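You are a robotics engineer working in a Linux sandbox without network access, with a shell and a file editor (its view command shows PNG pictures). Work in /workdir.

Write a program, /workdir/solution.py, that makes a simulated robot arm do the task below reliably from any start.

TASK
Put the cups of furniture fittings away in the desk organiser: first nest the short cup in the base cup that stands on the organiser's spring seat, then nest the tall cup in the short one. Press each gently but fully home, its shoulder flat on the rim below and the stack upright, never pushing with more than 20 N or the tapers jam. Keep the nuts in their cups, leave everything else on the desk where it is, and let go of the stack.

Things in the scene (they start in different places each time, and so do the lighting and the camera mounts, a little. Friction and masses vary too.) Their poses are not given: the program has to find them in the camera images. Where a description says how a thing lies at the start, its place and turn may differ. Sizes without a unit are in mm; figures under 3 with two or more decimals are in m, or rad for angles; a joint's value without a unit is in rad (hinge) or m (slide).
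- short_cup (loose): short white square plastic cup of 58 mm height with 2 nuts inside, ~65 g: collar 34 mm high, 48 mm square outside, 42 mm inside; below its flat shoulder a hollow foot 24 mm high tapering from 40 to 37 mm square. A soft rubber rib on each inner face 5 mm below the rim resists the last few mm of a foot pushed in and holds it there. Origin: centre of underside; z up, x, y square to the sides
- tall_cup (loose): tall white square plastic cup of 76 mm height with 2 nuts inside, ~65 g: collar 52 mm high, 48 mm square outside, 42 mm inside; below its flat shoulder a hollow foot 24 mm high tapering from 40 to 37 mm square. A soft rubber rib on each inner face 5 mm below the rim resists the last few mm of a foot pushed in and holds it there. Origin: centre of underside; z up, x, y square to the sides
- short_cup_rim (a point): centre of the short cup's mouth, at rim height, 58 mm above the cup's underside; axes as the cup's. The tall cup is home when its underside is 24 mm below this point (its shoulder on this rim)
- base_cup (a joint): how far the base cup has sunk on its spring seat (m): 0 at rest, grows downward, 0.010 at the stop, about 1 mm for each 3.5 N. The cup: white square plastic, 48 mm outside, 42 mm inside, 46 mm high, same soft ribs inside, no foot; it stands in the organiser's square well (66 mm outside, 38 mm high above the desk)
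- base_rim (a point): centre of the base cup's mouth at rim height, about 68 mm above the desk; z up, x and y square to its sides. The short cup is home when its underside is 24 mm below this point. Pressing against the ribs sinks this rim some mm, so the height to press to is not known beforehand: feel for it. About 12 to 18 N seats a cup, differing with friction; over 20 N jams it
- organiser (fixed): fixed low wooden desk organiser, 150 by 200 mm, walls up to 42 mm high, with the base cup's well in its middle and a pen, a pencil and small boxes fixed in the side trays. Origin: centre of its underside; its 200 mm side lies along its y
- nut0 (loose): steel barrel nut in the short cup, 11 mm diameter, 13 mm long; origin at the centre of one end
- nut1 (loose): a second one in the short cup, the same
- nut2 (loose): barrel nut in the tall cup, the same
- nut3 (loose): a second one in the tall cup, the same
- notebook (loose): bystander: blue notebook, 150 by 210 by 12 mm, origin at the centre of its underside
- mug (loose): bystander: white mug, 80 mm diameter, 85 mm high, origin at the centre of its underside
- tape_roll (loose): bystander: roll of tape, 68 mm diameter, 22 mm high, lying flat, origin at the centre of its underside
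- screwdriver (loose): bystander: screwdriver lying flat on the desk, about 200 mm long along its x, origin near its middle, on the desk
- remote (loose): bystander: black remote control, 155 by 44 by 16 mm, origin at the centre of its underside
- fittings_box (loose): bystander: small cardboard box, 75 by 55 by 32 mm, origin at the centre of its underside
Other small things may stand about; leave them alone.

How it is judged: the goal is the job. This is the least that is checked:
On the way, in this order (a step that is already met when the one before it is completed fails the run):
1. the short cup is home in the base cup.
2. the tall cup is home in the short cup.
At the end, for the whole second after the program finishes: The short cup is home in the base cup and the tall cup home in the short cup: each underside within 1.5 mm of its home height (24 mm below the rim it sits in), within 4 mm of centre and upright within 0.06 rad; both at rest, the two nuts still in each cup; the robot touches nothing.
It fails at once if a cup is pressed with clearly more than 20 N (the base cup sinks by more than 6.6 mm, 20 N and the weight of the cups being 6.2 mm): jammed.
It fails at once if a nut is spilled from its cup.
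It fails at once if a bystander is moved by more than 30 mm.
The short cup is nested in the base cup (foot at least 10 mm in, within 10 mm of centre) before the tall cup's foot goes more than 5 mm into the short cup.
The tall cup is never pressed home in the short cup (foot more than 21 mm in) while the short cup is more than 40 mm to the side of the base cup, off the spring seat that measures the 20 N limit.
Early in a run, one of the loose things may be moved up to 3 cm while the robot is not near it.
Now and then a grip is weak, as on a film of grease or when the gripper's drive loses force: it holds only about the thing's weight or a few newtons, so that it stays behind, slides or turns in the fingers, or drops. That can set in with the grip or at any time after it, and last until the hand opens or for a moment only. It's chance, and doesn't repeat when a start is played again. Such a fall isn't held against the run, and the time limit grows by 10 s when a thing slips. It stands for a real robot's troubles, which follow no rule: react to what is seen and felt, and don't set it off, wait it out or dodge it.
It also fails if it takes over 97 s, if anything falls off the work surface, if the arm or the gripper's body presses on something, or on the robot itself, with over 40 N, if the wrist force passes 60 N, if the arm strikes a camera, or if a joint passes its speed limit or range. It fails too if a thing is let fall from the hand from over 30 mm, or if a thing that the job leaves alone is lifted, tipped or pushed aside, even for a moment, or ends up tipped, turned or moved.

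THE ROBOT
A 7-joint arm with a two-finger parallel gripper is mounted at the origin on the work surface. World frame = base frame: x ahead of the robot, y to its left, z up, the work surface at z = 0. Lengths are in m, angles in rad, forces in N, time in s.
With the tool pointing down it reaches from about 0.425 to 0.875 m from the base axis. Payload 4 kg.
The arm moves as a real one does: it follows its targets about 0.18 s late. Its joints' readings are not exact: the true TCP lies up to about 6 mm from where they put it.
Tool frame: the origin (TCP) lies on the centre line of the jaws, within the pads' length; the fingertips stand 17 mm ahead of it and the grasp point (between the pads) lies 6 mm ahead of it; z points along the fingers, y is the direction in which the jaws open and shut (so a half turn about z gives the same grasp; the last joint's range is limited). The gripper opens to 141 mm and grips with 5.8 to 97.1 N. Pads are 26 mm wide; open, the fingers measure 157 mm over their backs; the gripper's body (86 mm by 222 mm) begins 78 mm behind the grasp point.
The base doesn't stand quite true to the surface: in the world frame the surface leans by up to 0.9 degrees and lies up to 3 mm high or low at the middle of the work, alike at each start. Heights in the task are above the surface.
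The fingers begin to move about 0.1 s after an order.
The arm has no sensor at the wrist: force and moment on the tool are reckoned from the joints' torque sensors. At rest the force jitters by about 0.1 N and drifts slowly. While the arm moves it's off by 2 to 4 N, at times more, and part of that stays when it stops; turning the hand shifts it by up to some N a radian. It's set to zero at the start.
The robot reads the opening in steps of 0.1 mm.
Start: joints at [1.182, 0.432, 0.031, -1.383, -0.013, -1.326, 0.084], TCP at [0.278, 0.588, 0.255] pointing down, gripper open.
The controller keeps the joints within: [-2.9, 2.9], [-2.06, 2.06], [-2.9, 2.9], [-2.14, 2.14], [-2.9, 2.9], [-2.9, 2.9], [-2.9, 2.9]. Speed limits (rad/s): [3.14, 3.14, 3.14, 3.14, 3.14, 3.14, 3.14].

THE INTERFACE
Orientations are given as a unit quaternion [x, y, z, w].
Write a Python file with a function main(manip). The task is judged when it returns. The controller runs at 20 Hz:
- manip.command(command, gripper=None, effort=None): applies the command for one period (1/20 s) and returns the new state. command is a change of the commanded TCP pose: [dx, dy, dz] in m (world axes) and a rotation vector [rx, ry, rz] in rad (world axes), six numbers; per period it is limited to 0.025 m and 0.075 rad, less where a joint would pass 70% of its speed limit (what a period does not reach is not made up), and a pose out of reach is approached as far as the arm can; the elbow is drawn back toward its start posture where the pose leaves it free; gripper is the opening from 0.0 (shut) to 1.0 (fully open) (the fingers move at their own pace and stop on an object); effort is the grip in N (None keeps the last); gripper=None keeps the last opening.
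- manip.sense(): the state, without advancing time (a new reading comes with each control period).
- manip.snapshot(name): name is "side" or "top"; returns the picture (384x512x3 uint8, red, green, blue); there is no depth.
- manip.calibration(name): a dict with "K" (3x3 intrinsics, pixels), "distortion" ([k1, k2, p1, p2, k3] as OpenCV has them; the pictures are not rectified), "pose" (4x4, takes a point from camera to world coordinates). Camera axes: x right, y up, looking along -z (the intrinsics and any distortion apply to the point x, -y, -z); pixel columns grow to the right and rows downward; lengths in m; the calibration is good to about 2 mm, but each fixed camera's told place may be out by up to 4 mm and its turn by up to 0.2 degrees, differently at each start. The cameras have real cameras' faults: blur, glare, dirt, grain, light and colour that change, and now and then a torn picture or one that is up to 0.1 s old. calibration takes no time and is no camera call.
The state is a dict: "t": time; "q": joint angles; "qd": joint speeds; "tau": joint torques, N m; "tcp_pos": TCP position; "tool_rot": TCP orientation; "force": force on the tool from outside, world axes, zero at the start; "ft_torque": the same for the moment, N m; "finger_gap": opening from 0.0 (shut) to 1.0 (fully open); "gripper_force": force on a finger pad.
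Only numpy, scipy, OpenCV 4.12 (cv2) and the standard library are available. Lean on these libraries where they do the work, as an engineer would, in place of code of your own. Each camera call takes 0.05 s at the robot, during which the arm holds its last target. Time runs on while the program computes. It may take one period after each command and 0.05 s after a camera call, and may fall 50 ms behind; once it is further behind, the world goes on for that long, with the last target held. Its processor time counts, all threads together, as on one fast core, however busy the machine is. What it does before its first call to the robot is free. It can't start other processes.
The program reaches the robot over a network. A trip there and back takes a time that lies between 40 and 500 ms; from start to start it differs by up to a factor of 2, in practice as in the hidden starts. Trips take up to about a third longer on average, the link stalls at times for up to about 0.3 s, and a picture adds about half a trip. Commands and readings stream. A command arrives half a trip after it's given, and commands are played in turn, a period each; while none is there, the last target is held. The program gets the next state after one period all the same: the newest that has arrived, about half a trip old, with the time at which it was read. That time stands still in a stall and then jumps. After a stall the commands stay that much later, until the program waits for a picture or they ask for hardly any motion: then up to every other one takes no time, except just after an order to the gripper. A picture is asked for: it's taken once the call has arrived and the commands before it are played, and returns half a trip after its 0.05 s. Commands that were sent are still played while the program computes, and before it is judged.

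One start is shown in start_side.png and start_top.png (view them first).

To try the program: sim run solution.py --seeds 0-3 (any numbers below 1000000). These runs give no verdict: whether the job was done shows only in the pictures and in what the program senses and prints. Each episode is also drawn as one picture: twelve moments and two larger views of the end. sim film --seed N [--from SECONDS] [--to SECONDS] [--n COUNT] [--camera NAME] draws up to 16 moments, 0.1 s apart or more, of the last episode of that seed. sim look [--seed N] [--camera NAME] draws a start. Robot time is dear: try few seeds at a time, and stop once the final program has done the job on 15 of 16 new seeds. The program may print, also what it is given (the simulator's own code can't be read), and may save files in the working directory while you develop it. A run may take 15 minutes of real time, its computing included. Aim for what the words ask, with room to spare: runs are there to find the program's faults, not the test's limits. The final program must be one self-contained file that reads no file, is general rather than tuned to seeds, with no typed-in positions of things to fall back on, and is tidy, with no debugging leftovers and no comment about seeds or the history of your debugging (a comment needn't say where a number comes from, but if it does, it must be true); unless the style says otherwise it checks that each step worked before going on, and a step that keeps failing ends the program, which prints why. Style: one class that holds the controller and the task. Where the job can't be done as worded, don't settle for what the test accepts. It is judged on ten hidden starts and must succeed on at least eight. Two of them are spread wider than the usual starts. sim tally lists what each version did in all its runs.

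View /workdir/start_side.png

View /workdir/start_top.png

```bash
cd /workdir; ls -la; sim --help; nproc; python3 -c "import cv2,scipy,numpy;print(cv2.__version__,scipy.__version__,numpy.__version__)"; python3 -c "import matplotlib"
```

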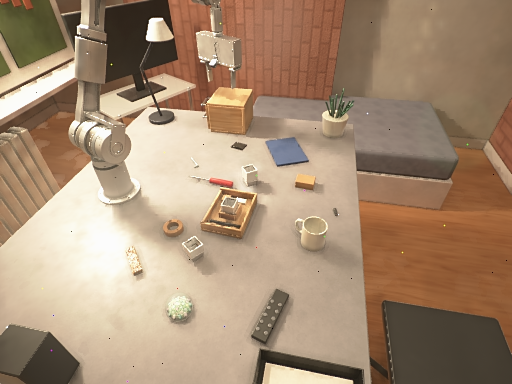

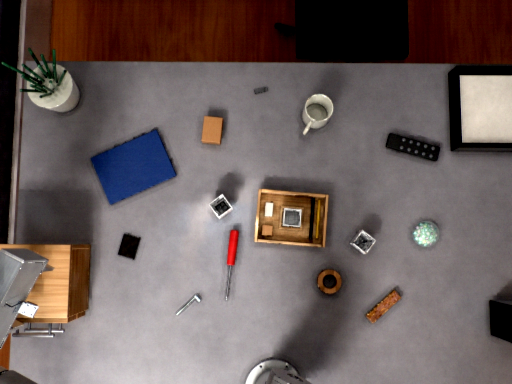

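```text
total 496
drwxr-xr-x  3 agent agent   4096 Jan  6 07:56 .
drwxr-xr-x 23 root  root    4096 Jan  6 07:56 ..
drwxr-xr-x  2 agent agent   4096 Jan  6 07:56 pics
-rw-r--r--  1 agent agent 234824 Jan  1  1970 start_side.png
-rw-r--r--  1 agent agent 255248 Jan  1  1970 start_top.png
usage: sim [-h] {run,look,film,tally} ...

positional arguments:
  {run,look,film,tally}

options:
  -h, --help            show this help message and exit
4
4.12.0 1.16.1 2.3.5
Traceback (most recent call last):
  File "<string>", line 1, in <module>
    import matplotlib
ModuleNotFoundError: No module named 'matplotlib'
```

```bash
cd /workdir; for c in run look film tally; do sim $c --help; done; ls pics; python3 -c "
import cv2
a=cv2.imread('start_top.png')[170:300,190:400];b=cv2.imread('start_side.png')[150:280,130:340]
import numpy as np
cv2.imwrite('z.png',np.vstack([cv2.resize(x,None,fx=5,fy=5,interpolation=cv2.INTER_CUBIC) for x in (a,b)]))"
```

View /workdir/z.png

```text
usage: sim run [-h] [--seeds SEEDS] [--film] program

positional arguments:
  program

options:
  -h, --help     show this help message and exit
  --seeds SEEDS
  --film
usage: sim look [-h] [--seed SEED] [--camera CAMERA]

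options:
  -h, --help       show this help message and exit
  --seed SEED
  --camera CAMERA
usage: sim film [-h] [--seed SEED] [--from START] [--to STOP] [--n N]
                [--camera CAMERA]

options:
  -h, --help       show this help message and exit
  --seed SEED
  --from START
  --to STOP
  --n N
  --camera CAMERA
usage: sim tally [-h] [program]

positional arguments:
  program

options:
  -h, --help  show this help message and exit
```

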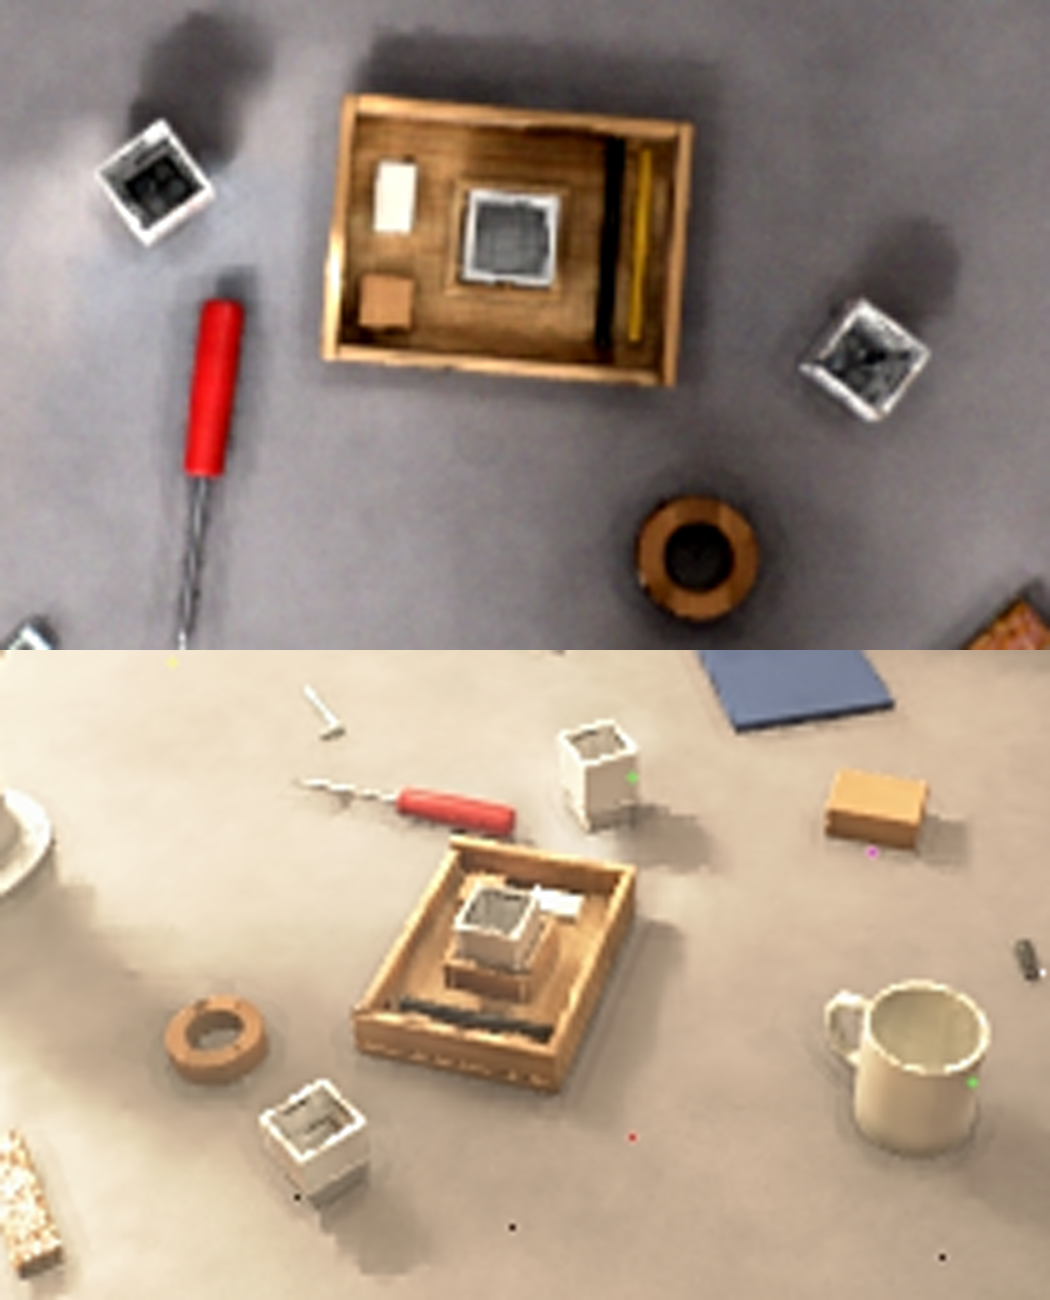

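```bash
cd /workdir; mkdir -p data; cat > probe.py <<'E'
import numpy as np, pickle, time, os
def main(m):
    s=m.sense(); print(s)
    d={'cal':{n:m.calibration(n) for n in('top','side')},'top':[],'side':[]}
    print(d['cal'])
    for i in range(3):
        for n in('top','side'):
            d[n].append(m.snapshot(n)); print(n,m.sense()['t'])
    k=len(os.listdir('data'))
    pickle.dump(d,open('data/p%d.pkl'%k,'wb'))
E
time sim run probe.py --seeds 0-1; ls data pics; time sim look --seed 2; sim look --seed 2 --camera top; ls pics
```

```text
seed 0: ran (2.38 s)
  peaks (forces smoothed over 0.04 s; joint_speed as a share of its limit): {'wrist_N': 0.79, 'joint_speed': 0.0}
  printed:
    {'t': 0.0, 'q': array([ 1.17878344,  0.43726545,  0.03419861, -1.38821059, -0.01313214,
           -1.32356841,  0.08542668]), 'qd': array([ 0.00015885, -0.00729182, -0.00139886,  0.00500716, -0.0014824 ,
            0.00292502,  0.00036917]), 'tau': array([ 1.40220800e-01, -3.40218512e+01, -2.15461434e+00,  1.47433743e+01,
           -1.63428158e+00, -2.52799136e-01,  2.35032205e-02]), 'tcp_pos': array([0.27748379, 0.58656298, 0.25012175]), 'tool_rot': array([ 0.84521084,  0.53442014, -0.00340289,  0.00147168]), 'force': array([0., 0., 0.]), 'ft_torque': array([-0.0020536 , -0.00132834, -0.00308894]), 'gripper_force': 0.0, 'finger_gap': 0.9997722744093367}
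    {'top': {'K': array([[489.38666667,   0.        , 252.86533333],
           [  0.        , 489.16266667, 194.62533333],
           [  0.        ,   0.        ,   1.        ]]), 'distortion': array([0., 0., 0., 0., 0.]), 'pose': array([[-0.00590169,  0.99178722, -0.12776256,  0.38762521],
           [-0.99997025, -0.00648783, -0.00417209,  0.03574504],
           [-0.00496673,  0.12773414,  0.99179601,  1.40062841],
           [ 0.        ,  0.        ,  0.        ,  1.        ]])}, 'side': {'K': array([[309.76,   0.  , 258.7 ],
           [  0.  , 309.76, 190.86],
           [  0.  ,   0.  ,   1.  ]]), 'distortion': array([0., 0., 0., 0., 0.]), 'pose': array([[ 0.97664395, -0.14777268,  0.15598023,  0.73898496],
           [ 0.2142302 ,  0.61398082, -0.75969268, -0.82017116],
           [ 0.01649295,  0.77536494,  0.63129803,  0.78709923],
           [ 0.        ,  0.        ,  0.        ,  1.        ]])}}
    top 0.1417
    side 0.3167
    top 0.4917
    side 0.6833
    top 0.8583
    side 1.0417
seed 1: ran (2.38 s)
  peaks (forces smoothed over 0.04 s; joint_speed as a share of its limit): {'wrist_N': 0.79, 'joint_speed': 0.0}
  printed:
    {'t': 0.0, 'q': array([ 1.17879082,  0.43727222,  0.03418832, -1.38821794, -0.01313005,
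           -1.32354889,  0.08541209]), 'qd': array([ 0.00040892, -0.00665673,  0.00186382,  0.00648658, -0.00126774,
            0.00162695,  0.00085911]), 'tau': array([ 1.42473343e-01, -3.40050901e+01, -2.14655669e+00,  1.47633264e+01,
           -1.61935105e+00, -2.46361716e-01,  2.32407874e-02]), 'tcp_pos': array([0.27748513, 0.58656528, 0.25011453]), 'tool_rot': array([ 0.8452076 ,  0.53442529, -0.00340018,  0.00147089]), 'force': array([0., 0., 0.]), 'ft_torque': array([ 0.00304819, -0.00697413,  0.00206337]), 'gripper_force': 0.0, 'finger_gap': 0.9997722744093367}
    {'top': {'K': array([[489.38666667,   0.        , 252.86533333],
           [  0.        , 489.16266667, 194.62533333],
           [  0.        ,   0.        ,   1.        ]]), 'distortion': array([0., 0., 0., 0., 0.]), 'pose': array([[-0.02006599,  0.99061183, -0.13522407,  0.37244599],
           [-0.99975568, -0.02113479, -0.00647285,  0.04541669],
           [-0.00927001,  0.13506115,  0.9907939 ,  1.42324068],
           [ 0.        ,  0.        ,  0.        ,  1.        ]])}, 'side': {'K': array([[309.76,   0.  , 258.7 ],
           [  0.  , 309.76, 190.86],
           [  0.  ,   0.  ,   1.  ]]), 'distortion': array([0., 0., 0., 0., 0.]), 'pose': array([[ 0.9811851 , -0.11314179,  0.15644405,  0.73840362],
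           [ 0.19259713,  0.63022683, -0.75214393, -0.80572607],
           [-0.01349632,  0.76812309,  0.64015996,  0.8013672 ],
           [ 0.        ,  0.        ,  0.        ,  1.        ]])}}
    top 0.1333
    side 0.325
    top 0.5
    side 0.675
    top 0.8583
    side 1.0333
2 run
data:
p0.pkl
p1.pkl

pics:
picture: /workdir/pics/look_1.png
picture: /workdir/pics/look_2.png
look_1.png
look_2.png

real	0m11.468s
user	0m0.032s
sys	0m0.012s

real	0m4.526s
user	0m0.031s
sys	0m0.015s
```

```bash
cd /workdir; for s in 3 4 5 6 7 8; do sim look --seed $s --camera top;sim look --seed $s --camera side; done; python3 -c "
import cv2,pickle,numpy as np
print(cv2.imread('pics/look_1.png').shape)
r=[]
for k in (0,1):
  d=pickle.load(open('data/p%d.pkl'%k,'rb'))
  r.append(np.hstack([d['top'][0],d['top'][1],d['side'][0]])[...,::-1])
cv2.imwrite('z.png',np.vstack(r))
L=[cv2.imread('pics/look_%d.png'%i) for i in range(3,15)]
print([l.shape for l in L])
L=[cv2.resize(l,(512,384)) for l in L]
cv2.imwrite('z2.png',np.vstack([np.hstack(L[i:i+4]) for i in (0,4,8)]))
"
```

View /workdir/z.png

View /workdir/z2.png

```text
picture: /workdir/pics/look_3.png
picture: /workdir/pics/look_4.png
picture: /workdir/pics/look_5.png
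picture: /workdir/pics/look_6.png
picture: /workdir/pics/look_7.png
picture: /workdir/pics/look_8.png
picture: /workdir/pics/look_9.png
picture: /workdir/pics/look_10.png
picture: /workdir/pics/look_11.png
picture: /workdir/pics/look_12.png
picture: /workdir/pics/look_13.png
picture: /workdir/pics/look_14.png
(384, 512, 3)
[(384, 512, 3), (384, 512, 3), (384, 512, 3), (384, 512, 3), (384, 512, 3), (384, 512, 3), (384, 512, 3), (384, 512, 3), (384, 512, 3), (384, 512, 3), (384, 512, 3), (384, 512, 3)]
```

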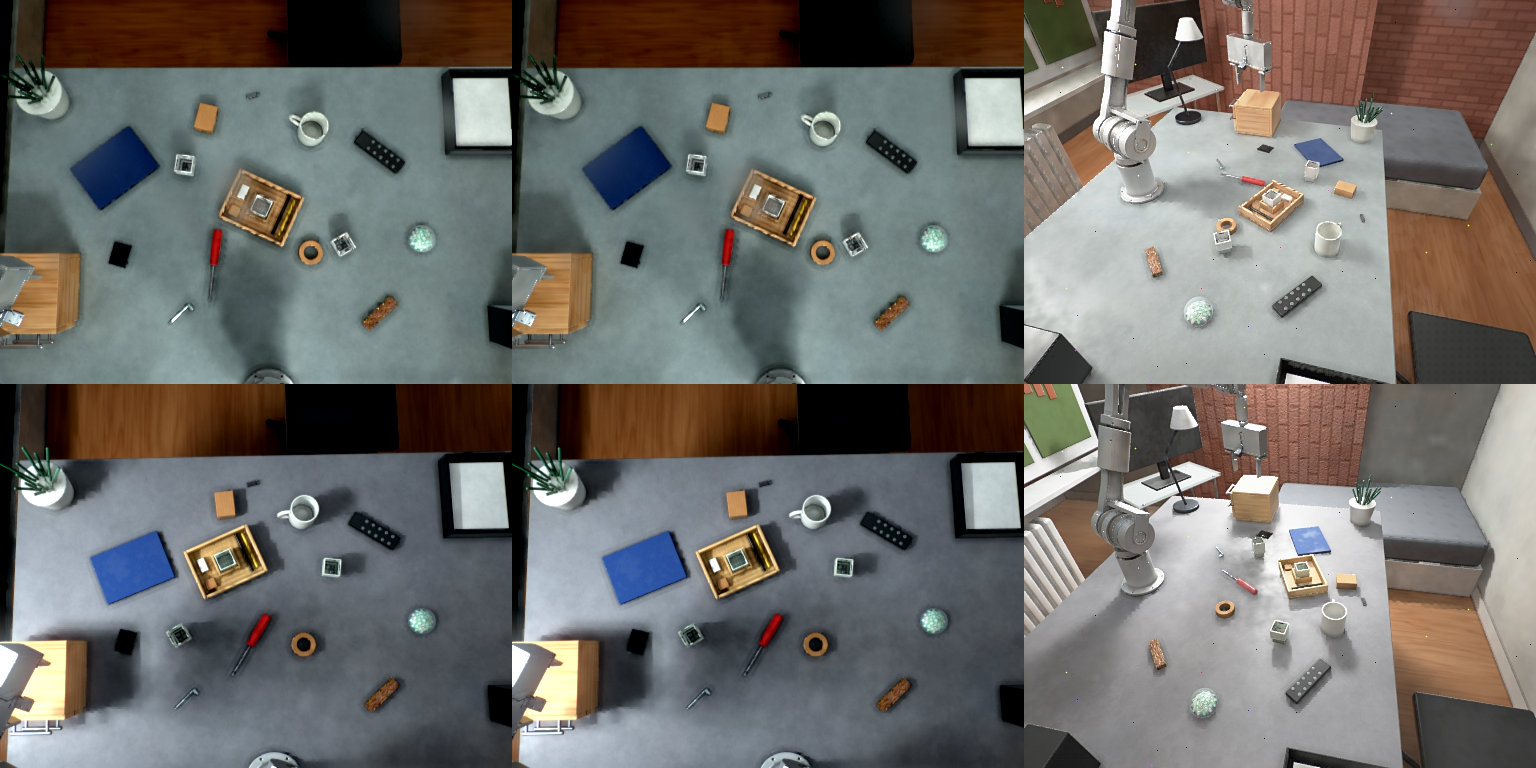

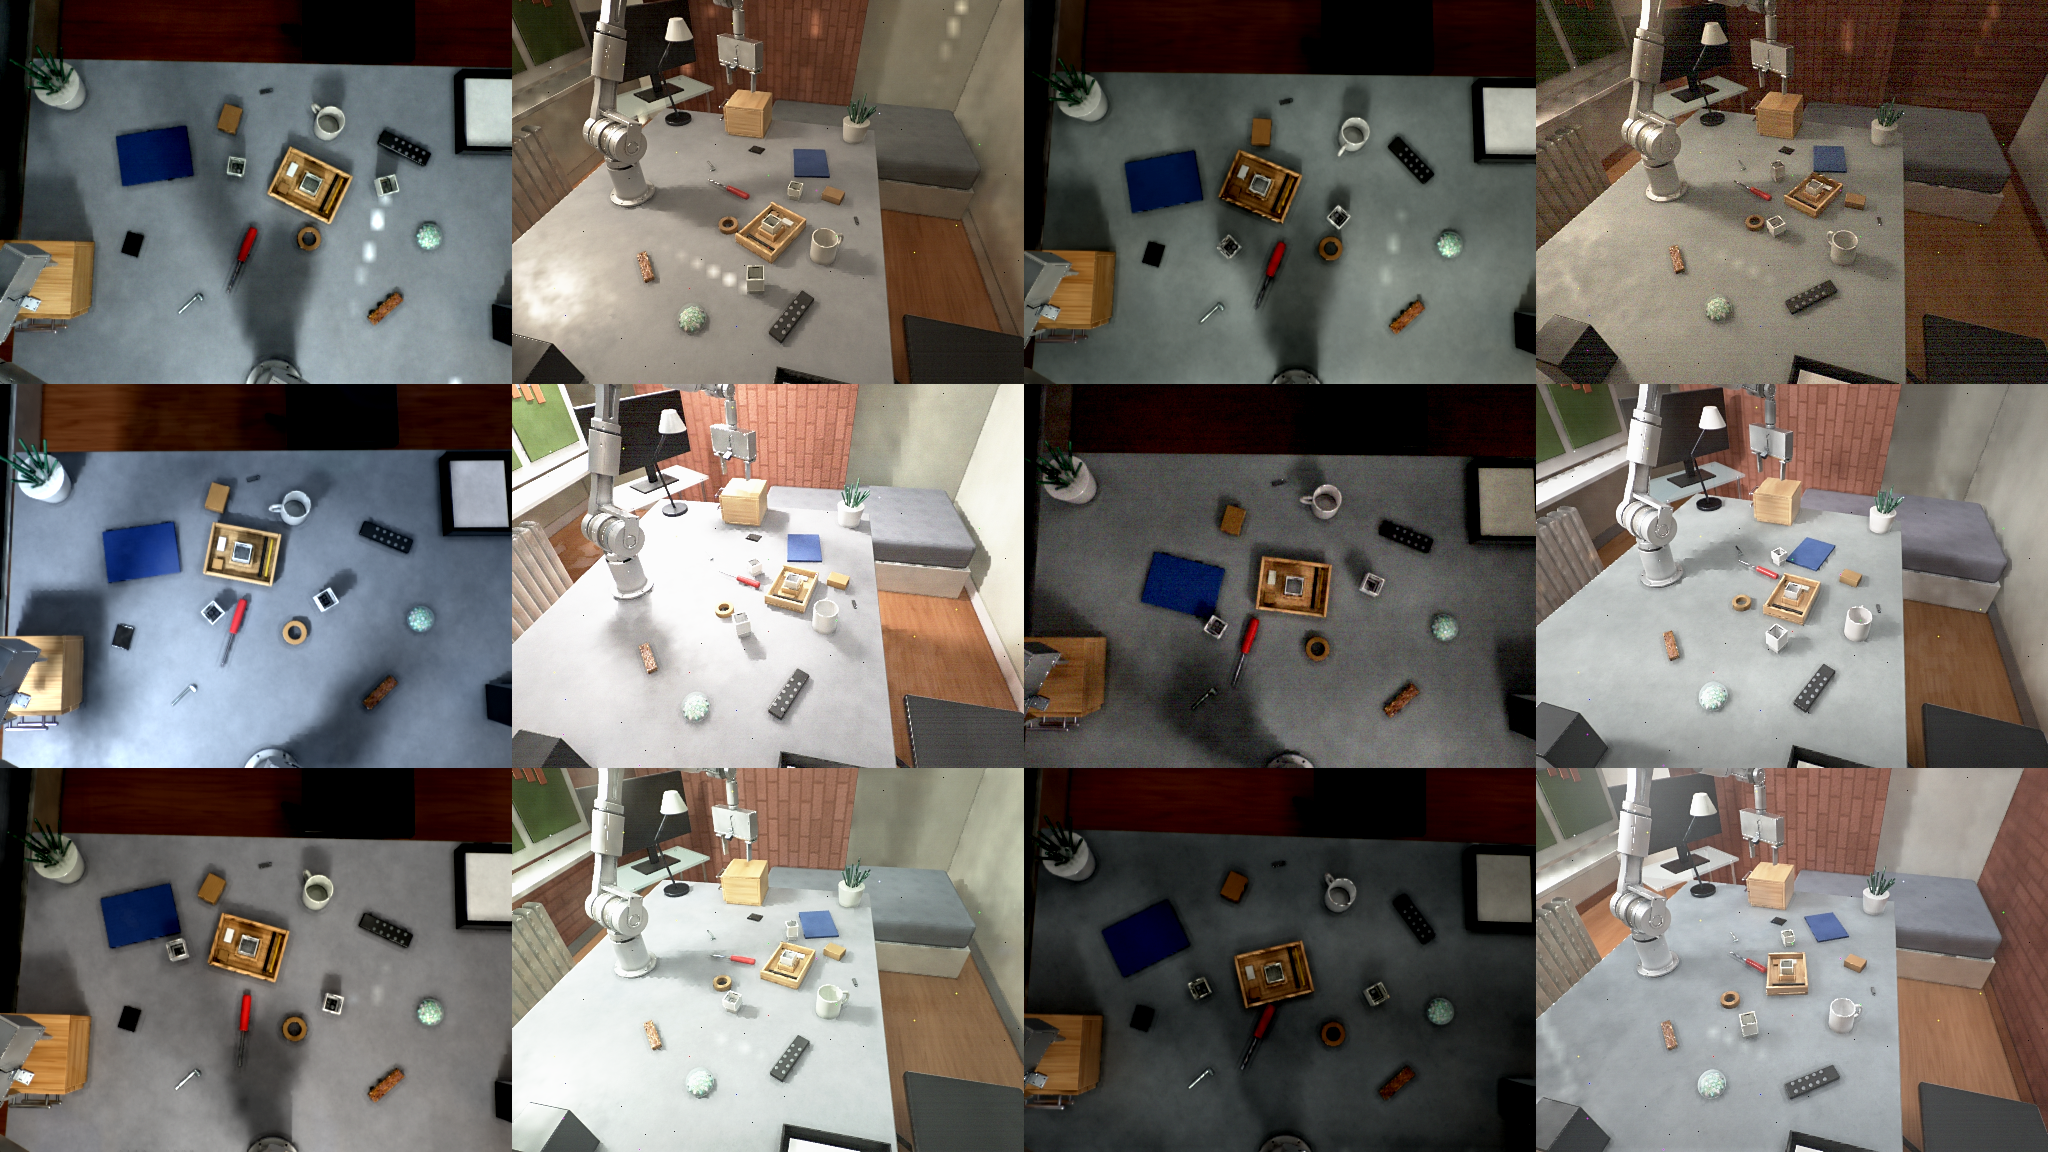

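```bash
cd /workdir; cat > vis.py <<'E'
import numpy as np, cv2
from scipy import ndimage, optimize
def project(cal,p):
    T=cal['pose']; c=(np.asarray(p,float)-T[:3,3])@T[:3,:3]
    n=np.stack([c[...,0],-c[...,1]],-1)/-c[...,2:]
    k1,k2,p1,p2,k3=cal['distortion']
    K=cal['K']
    return n*[K[0,0],K[1,1]]+K[:2,2]
def whiteness(img):
    f=img.astype(np.float32)
    return np.log(f.min(2)*0.5+f.mean(2)*0.5+12)
def rect(cal,im,xs,ys,z):
    X,Y=np.meshgrid(xs,ys,indexing='ij')
    uv=project(cal,np.stack([X,Y,np.full_like(X,z)],-1)).astype(np.float32)
    return cv2.remap(im,uv[...,0],uv[...,1],cv2.INTER_CUBIC,borderMode=cv2.BORDER_REPLICATE)
def cands(cal,w,n=8):
    st=.002; xs=np.arange(.25,.95,st); ys=np.arange(-.55,.55,st)
    R=rect(cal,w,xs,ys,.067)
    g=np.arange(-16,17)*st; X,Y=np.meshgrid(g,g,indexing='ij')
    angs=np.arange(12)*np.pi/24; S=[]
    for a in angs:
        sides=[]
        for k in range(4):
            b=a+k*np.pi/2; u=X*np.cos(b)+Y*np.sin(b); v=-X*np.sin(b)+Y*np.cos(b)
            def band(r,h):
                t=np.exp(-.5*((u-r)/.0016)**2)*(abs(v)<h); return t/t.sum()
            ker=band(.0225,.02)-.6*band(.015,.015)-.4*band(.029,.02)
            sides.append(cv2.filter2D(R,-1,ker.astype(np.float32)))
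        sides=np.array(sides); S.append(.5*sides.min(0)+.5*sides.mean(0))
    S=np.array(S); B=S.max(0); out=[]
    for _ in range(n):
        i,j=np.unravel_index(B.argmax(),B.shape)
        out.append((xs[i],ys[j],angs[S[:,i,j].argmax()],B[i,j])); cv2.circle(B,(int(j),int(i)),20,-9,-1)
    return out
if __name__=='__main__':
    import pickle,time
    d=[pickle.load(open('data/p%d.pkl'%k,'rb')) for k in (0,1)]
    L=[(x['cal']['top'],x['top'][0]) for x in d]+[(d[0]['cal']['top'],cv2.imread(f)[...,::-1]) for f in ['start_top.png','pics/look_2.png']+['pics/look_%d.png'%i for i in range(3,15,2)]]
    rows=[]
    for cal,im in L:
        t=time.time(); c=cands(cal,whiteness(im)); print(round(time.time()-t,2),np.round([x[3] for x in c],2), np.round([x[:2] for x in c[:3]],2).tolist())
        row=[]
        for x,y,a,s in c[:5]:
            g=np.arange(-60,60)*.00075
            row.append(rect(cal,np.ascontiguousarray(im),x-g,y-g,.067))
        rows.append(np.vstack(row))
    cv2.imwrite('z.png',np.hstack(rows)[...,::-1])
E
python3 vis.py
```

View /workdir/z.png

```text
2.02 [0.52 0.5  0.44 0.41 0.4  0.39 0.38 0.36] [[0.42, -0.2], [0.65, 0.23], [0.53, 0.02]]
1.67 [0.88 0.77 0.6  0.5  0.49 0.46 0.39 0.37] [[0.59, -0.17], [0.37, -0.08], [0.61, 0.13]]
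1.73 [0.73 0.65 0.6  0.58 0.49 0.45 0.44 0.43] [[0.53, 0.13], [0.32, -0.16], [0.5, -0.06]]
2.15 [1.07 0.76 0.68 0.57 0.55 0.51 0.49 0.46] [[0.47, 0.01], [0.58, -0.19], [0.41, 0.33]]
2.0 [0.7  0.7  0.68 0.59 0.56 0.52 0.43 0.41] [[0.72, -0.33], [0.7, -0.37], [0.64, 0.09]]
2.06 [0.93 0.79 0.56 0.49 0.49 0.46 0.43 0.42] [[0.5, -0.13], [0.59, 0.09], [0.42, 0.17]]
2.07 [0.74 0.66 0.57 0.41 0.38 0.36 0.35 0.33] [[0.5, -0.16], [0.47, 0.15], [0.63, 0.07]]
2.23 [0.84 0.54 0.54 0.53 0.52 0.5  0.41 0.36] [[0.43, 0.21], [0.54, -0.0], [0.37, -0.07]]
1.86 [0.69 0.62 0.53 0.49 0.46 0.41 0.41 0.4 ] [[0.44, -0.17], [0.61, 0.06], [0.6, 0.25]]
1.63 [0.78 0.73 0.67 0.44 0.37 0.34 0.32 0.32] [[0.53, 0.05], [0.49, 0.25], [0.47, -0.23]]
```

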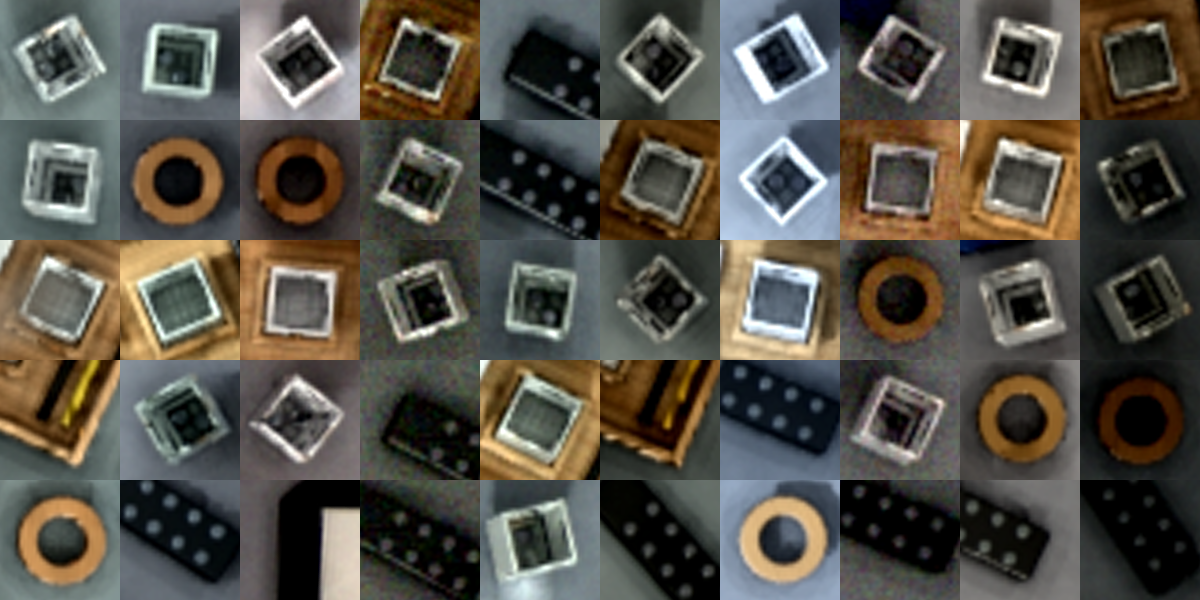

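```bash
cd /workdir; mkdir -p looks; for s in $(seq 10 39); do f=$(sim look --seed $s --camera top | cut -d' ' -f2); mv $f looks/t$s.png; done; for i in 2 3 5 7 9 11 13; do cp pics/look_$i.png looks/ta$i.png; done
cat > vis.py <<'E'
import numpy as np, cv2
from scipy import ndimage, optimize
cv2.setNumThreads(1)
def project(cal,p):
    T=cal['pose']; c=(np.asarray(p,float)-T[:3,3])@T[:3,:3]
    n=np.stack([c[...,0],-c[...,1]],-1)/-c[...,2:]
    K=cal['K']
    return n*[K[0,0],K[1,1]]+K[:2,2]
def rect(cal,im,xs,ys,z):
    X,Y=np.meshgrid(xs,ys,indexing='ij')
    uv=project(cal,np.stack([X,Y,np.full_like(X,z)],-1)).astype(np.float32)
    return cv2.remap(im,uv[...,0],uv[...,1],cv2.INTER_CUBIC,borderMode=cv2.BORDER_REPLICATE)
def cands(cal,img,n=6):
    st=.002; xs=np.arange(.25,.9,st); ys=np.arange(-.5,.5,st)
    R=rect(cal,img.astype(np.float32),xs,ys,.067).clip(0)+4
    R/=np.median(R[::4,::4].reshape(-1,3),0)
    wood=(R[...,0]-R[...,2])/(R[...,0]+R[...,2]+.3)
    W=np.log(R.min(2)*.5+R.mean(2)*.5+.4)
    # seeds: dark centre in a brighter ring
    g=np.arange(-16,17)*st; X,Y=np.meshgrid(g,g,indexing='ij'); r=np.hypot(X,Y)
    ring=((r>.019)&(r<.027)).astype(np.float32); ring/=ring.sum(); disc=(r<.015).astype(np.float32); disc/=disc.sum()
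    B=cv2.filter2D(W,-1,ring-disc)
    pk=np.argwhere((B==ndimage.maximum_filter(B,9))&(B>.02)); pk=pk[(pk.min(1)>22)&(pk[:,0]<len(xs)-23)&(pk[:,1]<len(ys)-23)]
    pk=pk[np.argsort(-B[tuple(pk.T)])][:80]
    angs=np.arange(18)*np.pi/36; K=[];RING=[];OUT=[];IN=[]
    for a in angs:
        for k in range(4):
            b=a+k*np.pi/2; u=X*np.cos(b)+Y*np.sin(b); v=-X*np.sin(b)+Y*np.cos(b)
            def band(r,h):
                t=np.exp(-.5*((u-r)/.0016)**2)*(abs(v)<h); return (t/t.sum()).ravel()
            RING.append(band(.0225,.02)); IN.append(.5*band(.017,.016)+.5*band(.012,.012)); OUT.append(band(.029,.02))
    RING,IN,OUT=[np.array(z,np.float32).T for z in (RING,IN,OUT)]
    out=[]
    for i,j in pk:
        P=np.lib.stride_tricks.sliding_window_view(W[i-22:i+23,j-22:j+23],(33,33)).reshape(169,-1)
        s=(P@(RING-.6*IN-.4*OUT)).reshape(169,18,4); s=.5*s.min(2)+.5*s.mean(2)
        p,a=np.unravel_index(s.argmax(),s.shape); ii=i+p//13-6; jj=j+p%13-6
        rg=RING[:,4*a:4*a+4].mean(1)
        tint=wood[ii-16:ii+17,jj-16:jj+17].ravel()@rg
        lev=np.exp(P[p]@rg)-.4
        core=np.exp(P[p]@disc.ravel())-.4
        m=np.zeros(W.shape,np.uint8); cv2.circle(m,(int(jj),int(ii)),26,1,14)
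        out.append((xs[ii],ys[jj],angs[a],s.max(),tint,lev,core,np.mean(wood[m>0]>.15)))
    out.sort(key=lambda c:-c[3]); keep=[]
    for c in out:
        if c[4]<.17 and c[5]>.6 and all(np.hypot(c[0]-k[0],c[1]-k[1])>.04 for k in keep): keep.append(c)
    return keep[:n]
if __name__=='__main__':
    import pickle,time,glob
    d=[pickle.load(open('data/p%d.pkl'%k,'rb')) for k in (0,1)]
    L=[(x['cal']['top'],x['top'][0]) for x in d]+[(d[0]['cal']['top'],cv2.imread(f)[...,::-1]) for f in ['start_top.png']+sorted(glob.glob('looks/t*'))]
    rows=[]
    for cal,im in L:
        t=time.time(); c=cands(cal,im); print(round(time.time()-t,2),' | '.join(' '.join('%5.2f'%v for v in x[:2]+x[3:]) for x in c[:4]))
        row=[]
        for x,y,a,s,*_ in (c+c)[:5]:
            g=np.arange(-45,45)*.001
            row.append(rect(cal,np.ascontiguousarray(im),x-g,y-g,.067))
        rows.append(np.vstack(row))
    cv2.imwrite('z.png',np.vstack([np.hstack(rows[:20]),np.hstack(rows[20:40])])[...,::-1])
E
OPENBLAS_NUM_THREADS=1 python3 vis.py
```

View /workdir/z.png

```text
0.6  0.65  0.23  0.40  0.03  1.46  0.47  0.00 |  0.42 -0.20  0.39  0.04  1.42  0.51  0.02 |  0.53  0.02  0.32  0.08  1.25  0.87  0.92 |  0.76 -0.14  0.11  0.05  1.23  0.73  0.00
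0.58  0.59 -0.17  0.58  0.04  1.76  0.48  0.00 |  0.61  0.13  0.44  0.07  1.61  0.79  0.90 |  0.40  0.26  0.33  0.04  1.10  0.28  0.00 |  0.70  0.05  0.14  0.09  0.93  0.43  0.27
0.57  0.53  0.13  0.53 -0.02  1.74  0.30  0.00 |  0.50 -0.06  0.45  0.03  1.40  0.81  0.91 |  0.43 -0.26  0.42 -0.00  1.42  0.49  0.00 |  0.56  0.10  0.15 -0.01  1.10  0.63  0.00
0.56  0.57 -0.19  0.47  0.02  1.46  0.45  0.00 |  0.55  0.19  0.42  0.01  1.15  0.31  0.00 |  0.70 -0.05  0.35  0.05  1.38  0.76  0.92 |  0.61 -0.18  0.11  0.00  0.94  0.55  0.05
0.45  0.62 -0.03  0.17  0.04  0.87  0.68  0.69 |  0.61 -0.31  0.11  0.00  1.02  0.69  0.00 |  0.62 -0.11  0.09  0.09  0.85  0.61  0.11 |  0.65 -0.05  0.08  0.13  0.73  0.55  0.23
0.5  0.50  0.14  0.58  0.05  1.49  0.67  0.92 |  0.60 -0.09  0.52  0.02  1.61  0.36  0.00 |  0.58  0.31  0.29  0.04  1.02  0.31  0.00 |  0.41  0.02  0.16  0.11  0.78  0.35  0.18
0.55  0.70  0.12  0.63  0.06  1.37  0.45  0.90 |  0.43  0.36  0.51  0.01  1.91  0.38  0.00 |  0.54 -0.31  0.45  0.01  1.39  0.35  0.00 |  0.46  0.33  0.17 -0.00  0.95  0.39  0.00
0.5  0.56 -0.02  0.68  0.02  1.07  0.37  0.86 |  0.61  0.16  0.65 -0.01  1.53  0.20  0.00 |  0.60 -0.29  0.48 -0.01  1.16  0.18  0.00 |  0.44  0.41  0.17  0.04  0.60  0.07  0.01
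0.49  0.64  0.08  0.55  0.04  1.52  0.98  0.89 |  0.61  0.27  0.45  0.02  1.26  0.52  0.00 |  0.49 -0.28  0.39  0.02  1.25  0.45  0.00 |  0.43  0.06  0.15  0.12  0.96  0.41  0.08
0.44  0.40 -0.18  0.53 -0.01  1.65  0.31  0.02 |  0.56  0.13  0.49 -0.01  1.56  0.27  0.05 |  0.59 -0.03  0.35  0.05  1.12  0.64  0.90 |  0.59  0.09  0.15  0.10  0.70  0.37  0.32
0.44  0.48  0.08  0.71  0.03  1.29  0.11  0.00 |  0.49 -0.12  0.59  0.07  1.36  0.51  0.92 |  0.48 -0.32  0.36  0.03  1.41  0.50  0.00 |  0.62 -0.43  0.24 -0.02  0.62  0.22  0.00
0.42  0.56 -0.27  0.32  0.00  1.22  0.57  0.00 |  0.57  0.28  0.30 -0.01  1.32  0.60  0.00 |  0.63  0.03  0.27  0.01  1.30  0.86  0.88 |  0.54  0.06  0.15  0.11  0.92  0.44  0.39
0.43  0.51 -0.28  0.62  0.02  1.78  0.19  0.00 |  0.50  0.35  0.60  0.02  1.62  0.32  0.00 |  0.49 -0.03  0.23  0.12  0.87  0.28  0.28 |  0.52  0.02  0.20  0.13  0.66  0.26  0.39
0.43  0.45  0.12  0.54  0.01  1.43  0.42  0.00 |  0.53 -0.09  0.54  0.09  2.03  0.86  0.92 |  0.56 -0.27  0.46  0.03  1.89  0.49  0.00 |  0.43  0.39  0.18  0.01  0.60  0.06  0.00
0.44  0.67  0.04  0.55  0.02  1.20  0.50  0.90 |  0.43 -0.30  0.54 -0.01  1.47  0.16  0.00 |  0.46  0.37  0.49  0.00  0.96  0.15  0.00 |  0.41  0.02  0.17  0.11  0.92  0.29  0.19
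0.41  0.55  0.13  0.65  0.01  2.27  0.44  0.00 |  0.57 -0.09  0.57  0.04  2.11  0.99  0.93 |  0.62 -0.24  0.53  0.02  1.60  0.34  0.01 |  0.64 -0.03  0.19  0.10  0.69  0.31  0.40
0.41  0.48  0.22  0.76  0.02  1.58  0.12  0.00 |  0.46 -0.21  0.51  0.01  1.62  0.31  0.00 |  0.61  0.01  0.51  0.07  1.42  0.73  0.90 |  0.70 -0.01  0.16  0.15  0.66  0.30  0.41
0.42  0.60  0.29  0.78  0.00  1.64  0.25  0.02 |  0.56 -0.28  0.73 -0.02  2.25  0.25  0.03 |  0.49  0.03  0.69  0.02  2.18  0.84  0.91 |  0.58 -0.04  0.26  0.11  0.92  0.16  0.27
0.42  0.51 -0.15  0.56  0.06  1.66  0.63  0.93 |  0.42  0.29  0.54 -0.00  1.89  0.32  0.00 |  0.57 -0.34  0.54  0.01  1.57  0.34  0.00 |  0.60 -0.17  0.18  0.09  0.90  0.44  0.38
0.44  0.54  0.31  0.57  0.05  1.78  0.32  0.00 |  0.50 -0.26  0.56  0.04  1.84  0.27  0.00 |  0.52 -0.04  0.36  0.09  1.10  0.67  0.91 |  0.57  0.28  0.17 -0.03  0.82  0.35  0.00
0.46  0.47  0.26  0.44  0.04  1.47  0.61  0.00 |  0.59 -0.14  0.28  0.03  1.54  0.86  0.00 |  0.64 -0.41  0.22  0.01  0.62  0.32  0.00 |  0.69 -0.36  0.22  0.01  0.62  0.33  0.00
0.46  0.62  0.09  0.53  0.08  1.64  0.93  0.90 |  0.37  0.20  0.52  0.00  1.57  0.52  0.00 |  0.60 -0.24  0.36  0.01  1.51  0.74  0.00 |  0.65 -0.34  0.25  0.00  0.63  0.31  0.00
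0.45  0.56 -0.19  0.63 -0.02  1.75  0.22  0.06 |  0.55 -0.03  0.57  0.02  1.53  0.68  0.91 |  0.41  0.16  0.48  0.02  0.94  0.14  0.00 |  0.79 -0.17  0.19  0.07  1.01  0.30  0.01
0.48  0.50  0.16  0.73  0.04  2.18  0.40  0.00 |  0.44 -0.21  0.68  0.04  2.39  0.39  0.00 |  0.65 -0.02  0.61  0.06  1.72  0.74  0.88 |  0.52  0.12  0.23  0.00  1.09  0.42  0.01
0.51  0.60  0.19  0.49  0.00  1.23  0.32  0.00 |  0.67  0.00  0.41  0.05  1.42  0.63  0.92 |  0.57 -0.25  0.41  0.00  1.45  0.42  0.00 |  0.71 -0.20  0.15  0.05  1.25  0.62  0.00
0.56  0.57 -0.09  0.80  0.07  1.20  0.16  0.88 |  0.44 -0.26  0.73  0.03  1.62  0.11  0.00 |  0.45  0.27  0.50  0.07  0.62  0.09  0.03 |  0.30 -0.33  0.26  0.11  1.05  0.36  0.10
0.59  0.51  0.29  0.80 -0.00  1.88  0.19  0.00 |  0.45 -0.32  0.68 -0.01  1.99  0.35  0.00 |  0.57  0.00  0.49  0.01  1.64  0.93  0.91 |  0.64 -0.08  0.20  0.12  0.83  0.27  0.30
0.54  0.47  0.16  0.82 -0.06  1.68  0.17  0.20 |  0.60  0.12  0.60 -0.01  1.63  0.65  0.90 |  0.52 -0.33  0.52 -0.04  1.67  0.31  0.02 |  0.67  0.04  0.18  0.10  0.92  0.41  0.34
0.58  0.56  0.04  0.48  0.05  1.44  0.79  0.89 |  0.47  0.25  0.48  0.03  1.58  0.36  0.00 |  0.56 -0.29  0.46  0.02  1.56  0.52  0.00 |  0.76 -0.09  0.15  0.08  1.26  0.63  0.00
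0.56  0.53  0.26  0.49  0.02  1.81  0.46  0.00 |  0.62 -0.13  0.49  0.04  1.85  0.88  0.93 |  0.45 -0.26  0.46  0.02  1.79  0.58  0.00 |  0.63 -0.36  0.19  0.01  0.64  0.41  0.00
0.57  0.54  0.22  0.43  0.02  1.24  0.30  0.00 |  0.60 -0.01  0.34  0.03  1.25  0.70  0.90 |  0.43 -0.36  0.33  0.02  1.27  0.46  0.00 |  0.65 -0.38  0.18 -0.01  0.65  0.32  0.00
0.58  0.60  0.11  0.79  0.03  1.67  0.18  0.00 |  0.69 -0.08  0.70  0.06  1.67  0.45  0.89 |  0.50 -0.36  0.33  0.05  0.80  0.13  0.00 |  0.62  0.08  0.20  0.01  0.82  0.33  0.14
0.55  0.51  0.20  0.52  0.03  1.33  0.41  0.00 |  0.44 -0.26  0.47  0.04  1.72  0.41  0.03 |  0.65 -0.36  0.22 -0.04  0.69  0.36  0.00 |  0.47 -0.08  0.18  0.09  1.29  1.01  0.71
0.52  0.45 -0.18  0.51  0.02  1.59  0.34  0.00 |  0.61  0.05  0.43  0.04  1.34  0.68  0.90 |  0.60  0.25  0.37  0.02  1.21  0.29  0.00 |  0.77 -0.13  0.13  0.05  1.05  0.52  0.00
0.44  0.49  0.25  0.64  0.10  1.51  0.28  0.00 |  0.47 -0.23  0.56  0.10  1.65  0.31  0.00 |  0.77 -0.14  0.19  0.05  1.67  0.92  0.00 |  0.79 -0.09  0.19  0.02  1.29  0.68  0.00
0.57  0.47  0.01  0.75  0.06  1.61  0.53  0.91 |  0.41  0.33  0.60  0.00  1.95  0.32  0.00 |  0.58 -0.19  0.57 -0.01  1.81  0.42  0.00 |  0.54 -0.07  0.15  0.15  0.79  0.43  0.34
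0.53  0.64  0.09  0.47  0.04  1.26  0.34  0.00 |  0.59 -0.12  0.41  0.09  1.32  0.67  0.92 |  0.58 -0.33  0.41  0.05  1.44  0.43  0.00 |  0.76 -0.19  0.12  0.06  1.05  0.61  0.00
0.58  0.50 -0.13  0.62  0.03  1.53  0.31  0.05 |  0.59  0.09  0.49  0.09  1.18  0.74  0.90 |  0.42  0.17  0.38  0.03  1.08  0.23  0.00 |  0.64 -0.01  0.13  0.11  0.87  0.52  0.27
0.58  0.50 -0.16  0.59  0.06  1.73  0.28  0.00 |  0.47  0.15  0.48  0.06  1.80  0.46  0.05 |  0.63  0.07  0.42  0.07  1.66  0.82  0.90 |  0.73  0.12  0.14  0.11  0.83  0.42  0.48
0.6  0.43  0.21  0.62  0.01  1.55  0.44  0.00 |  0.54 -0.22  0.45  0.02  1.75  0.40  0.00 |  0.54 -0.00  0.40  0.07  1.49  0.94  0.91 |  0.45  0.25  0.21 -0.19  0.64  0.19  0.01
```

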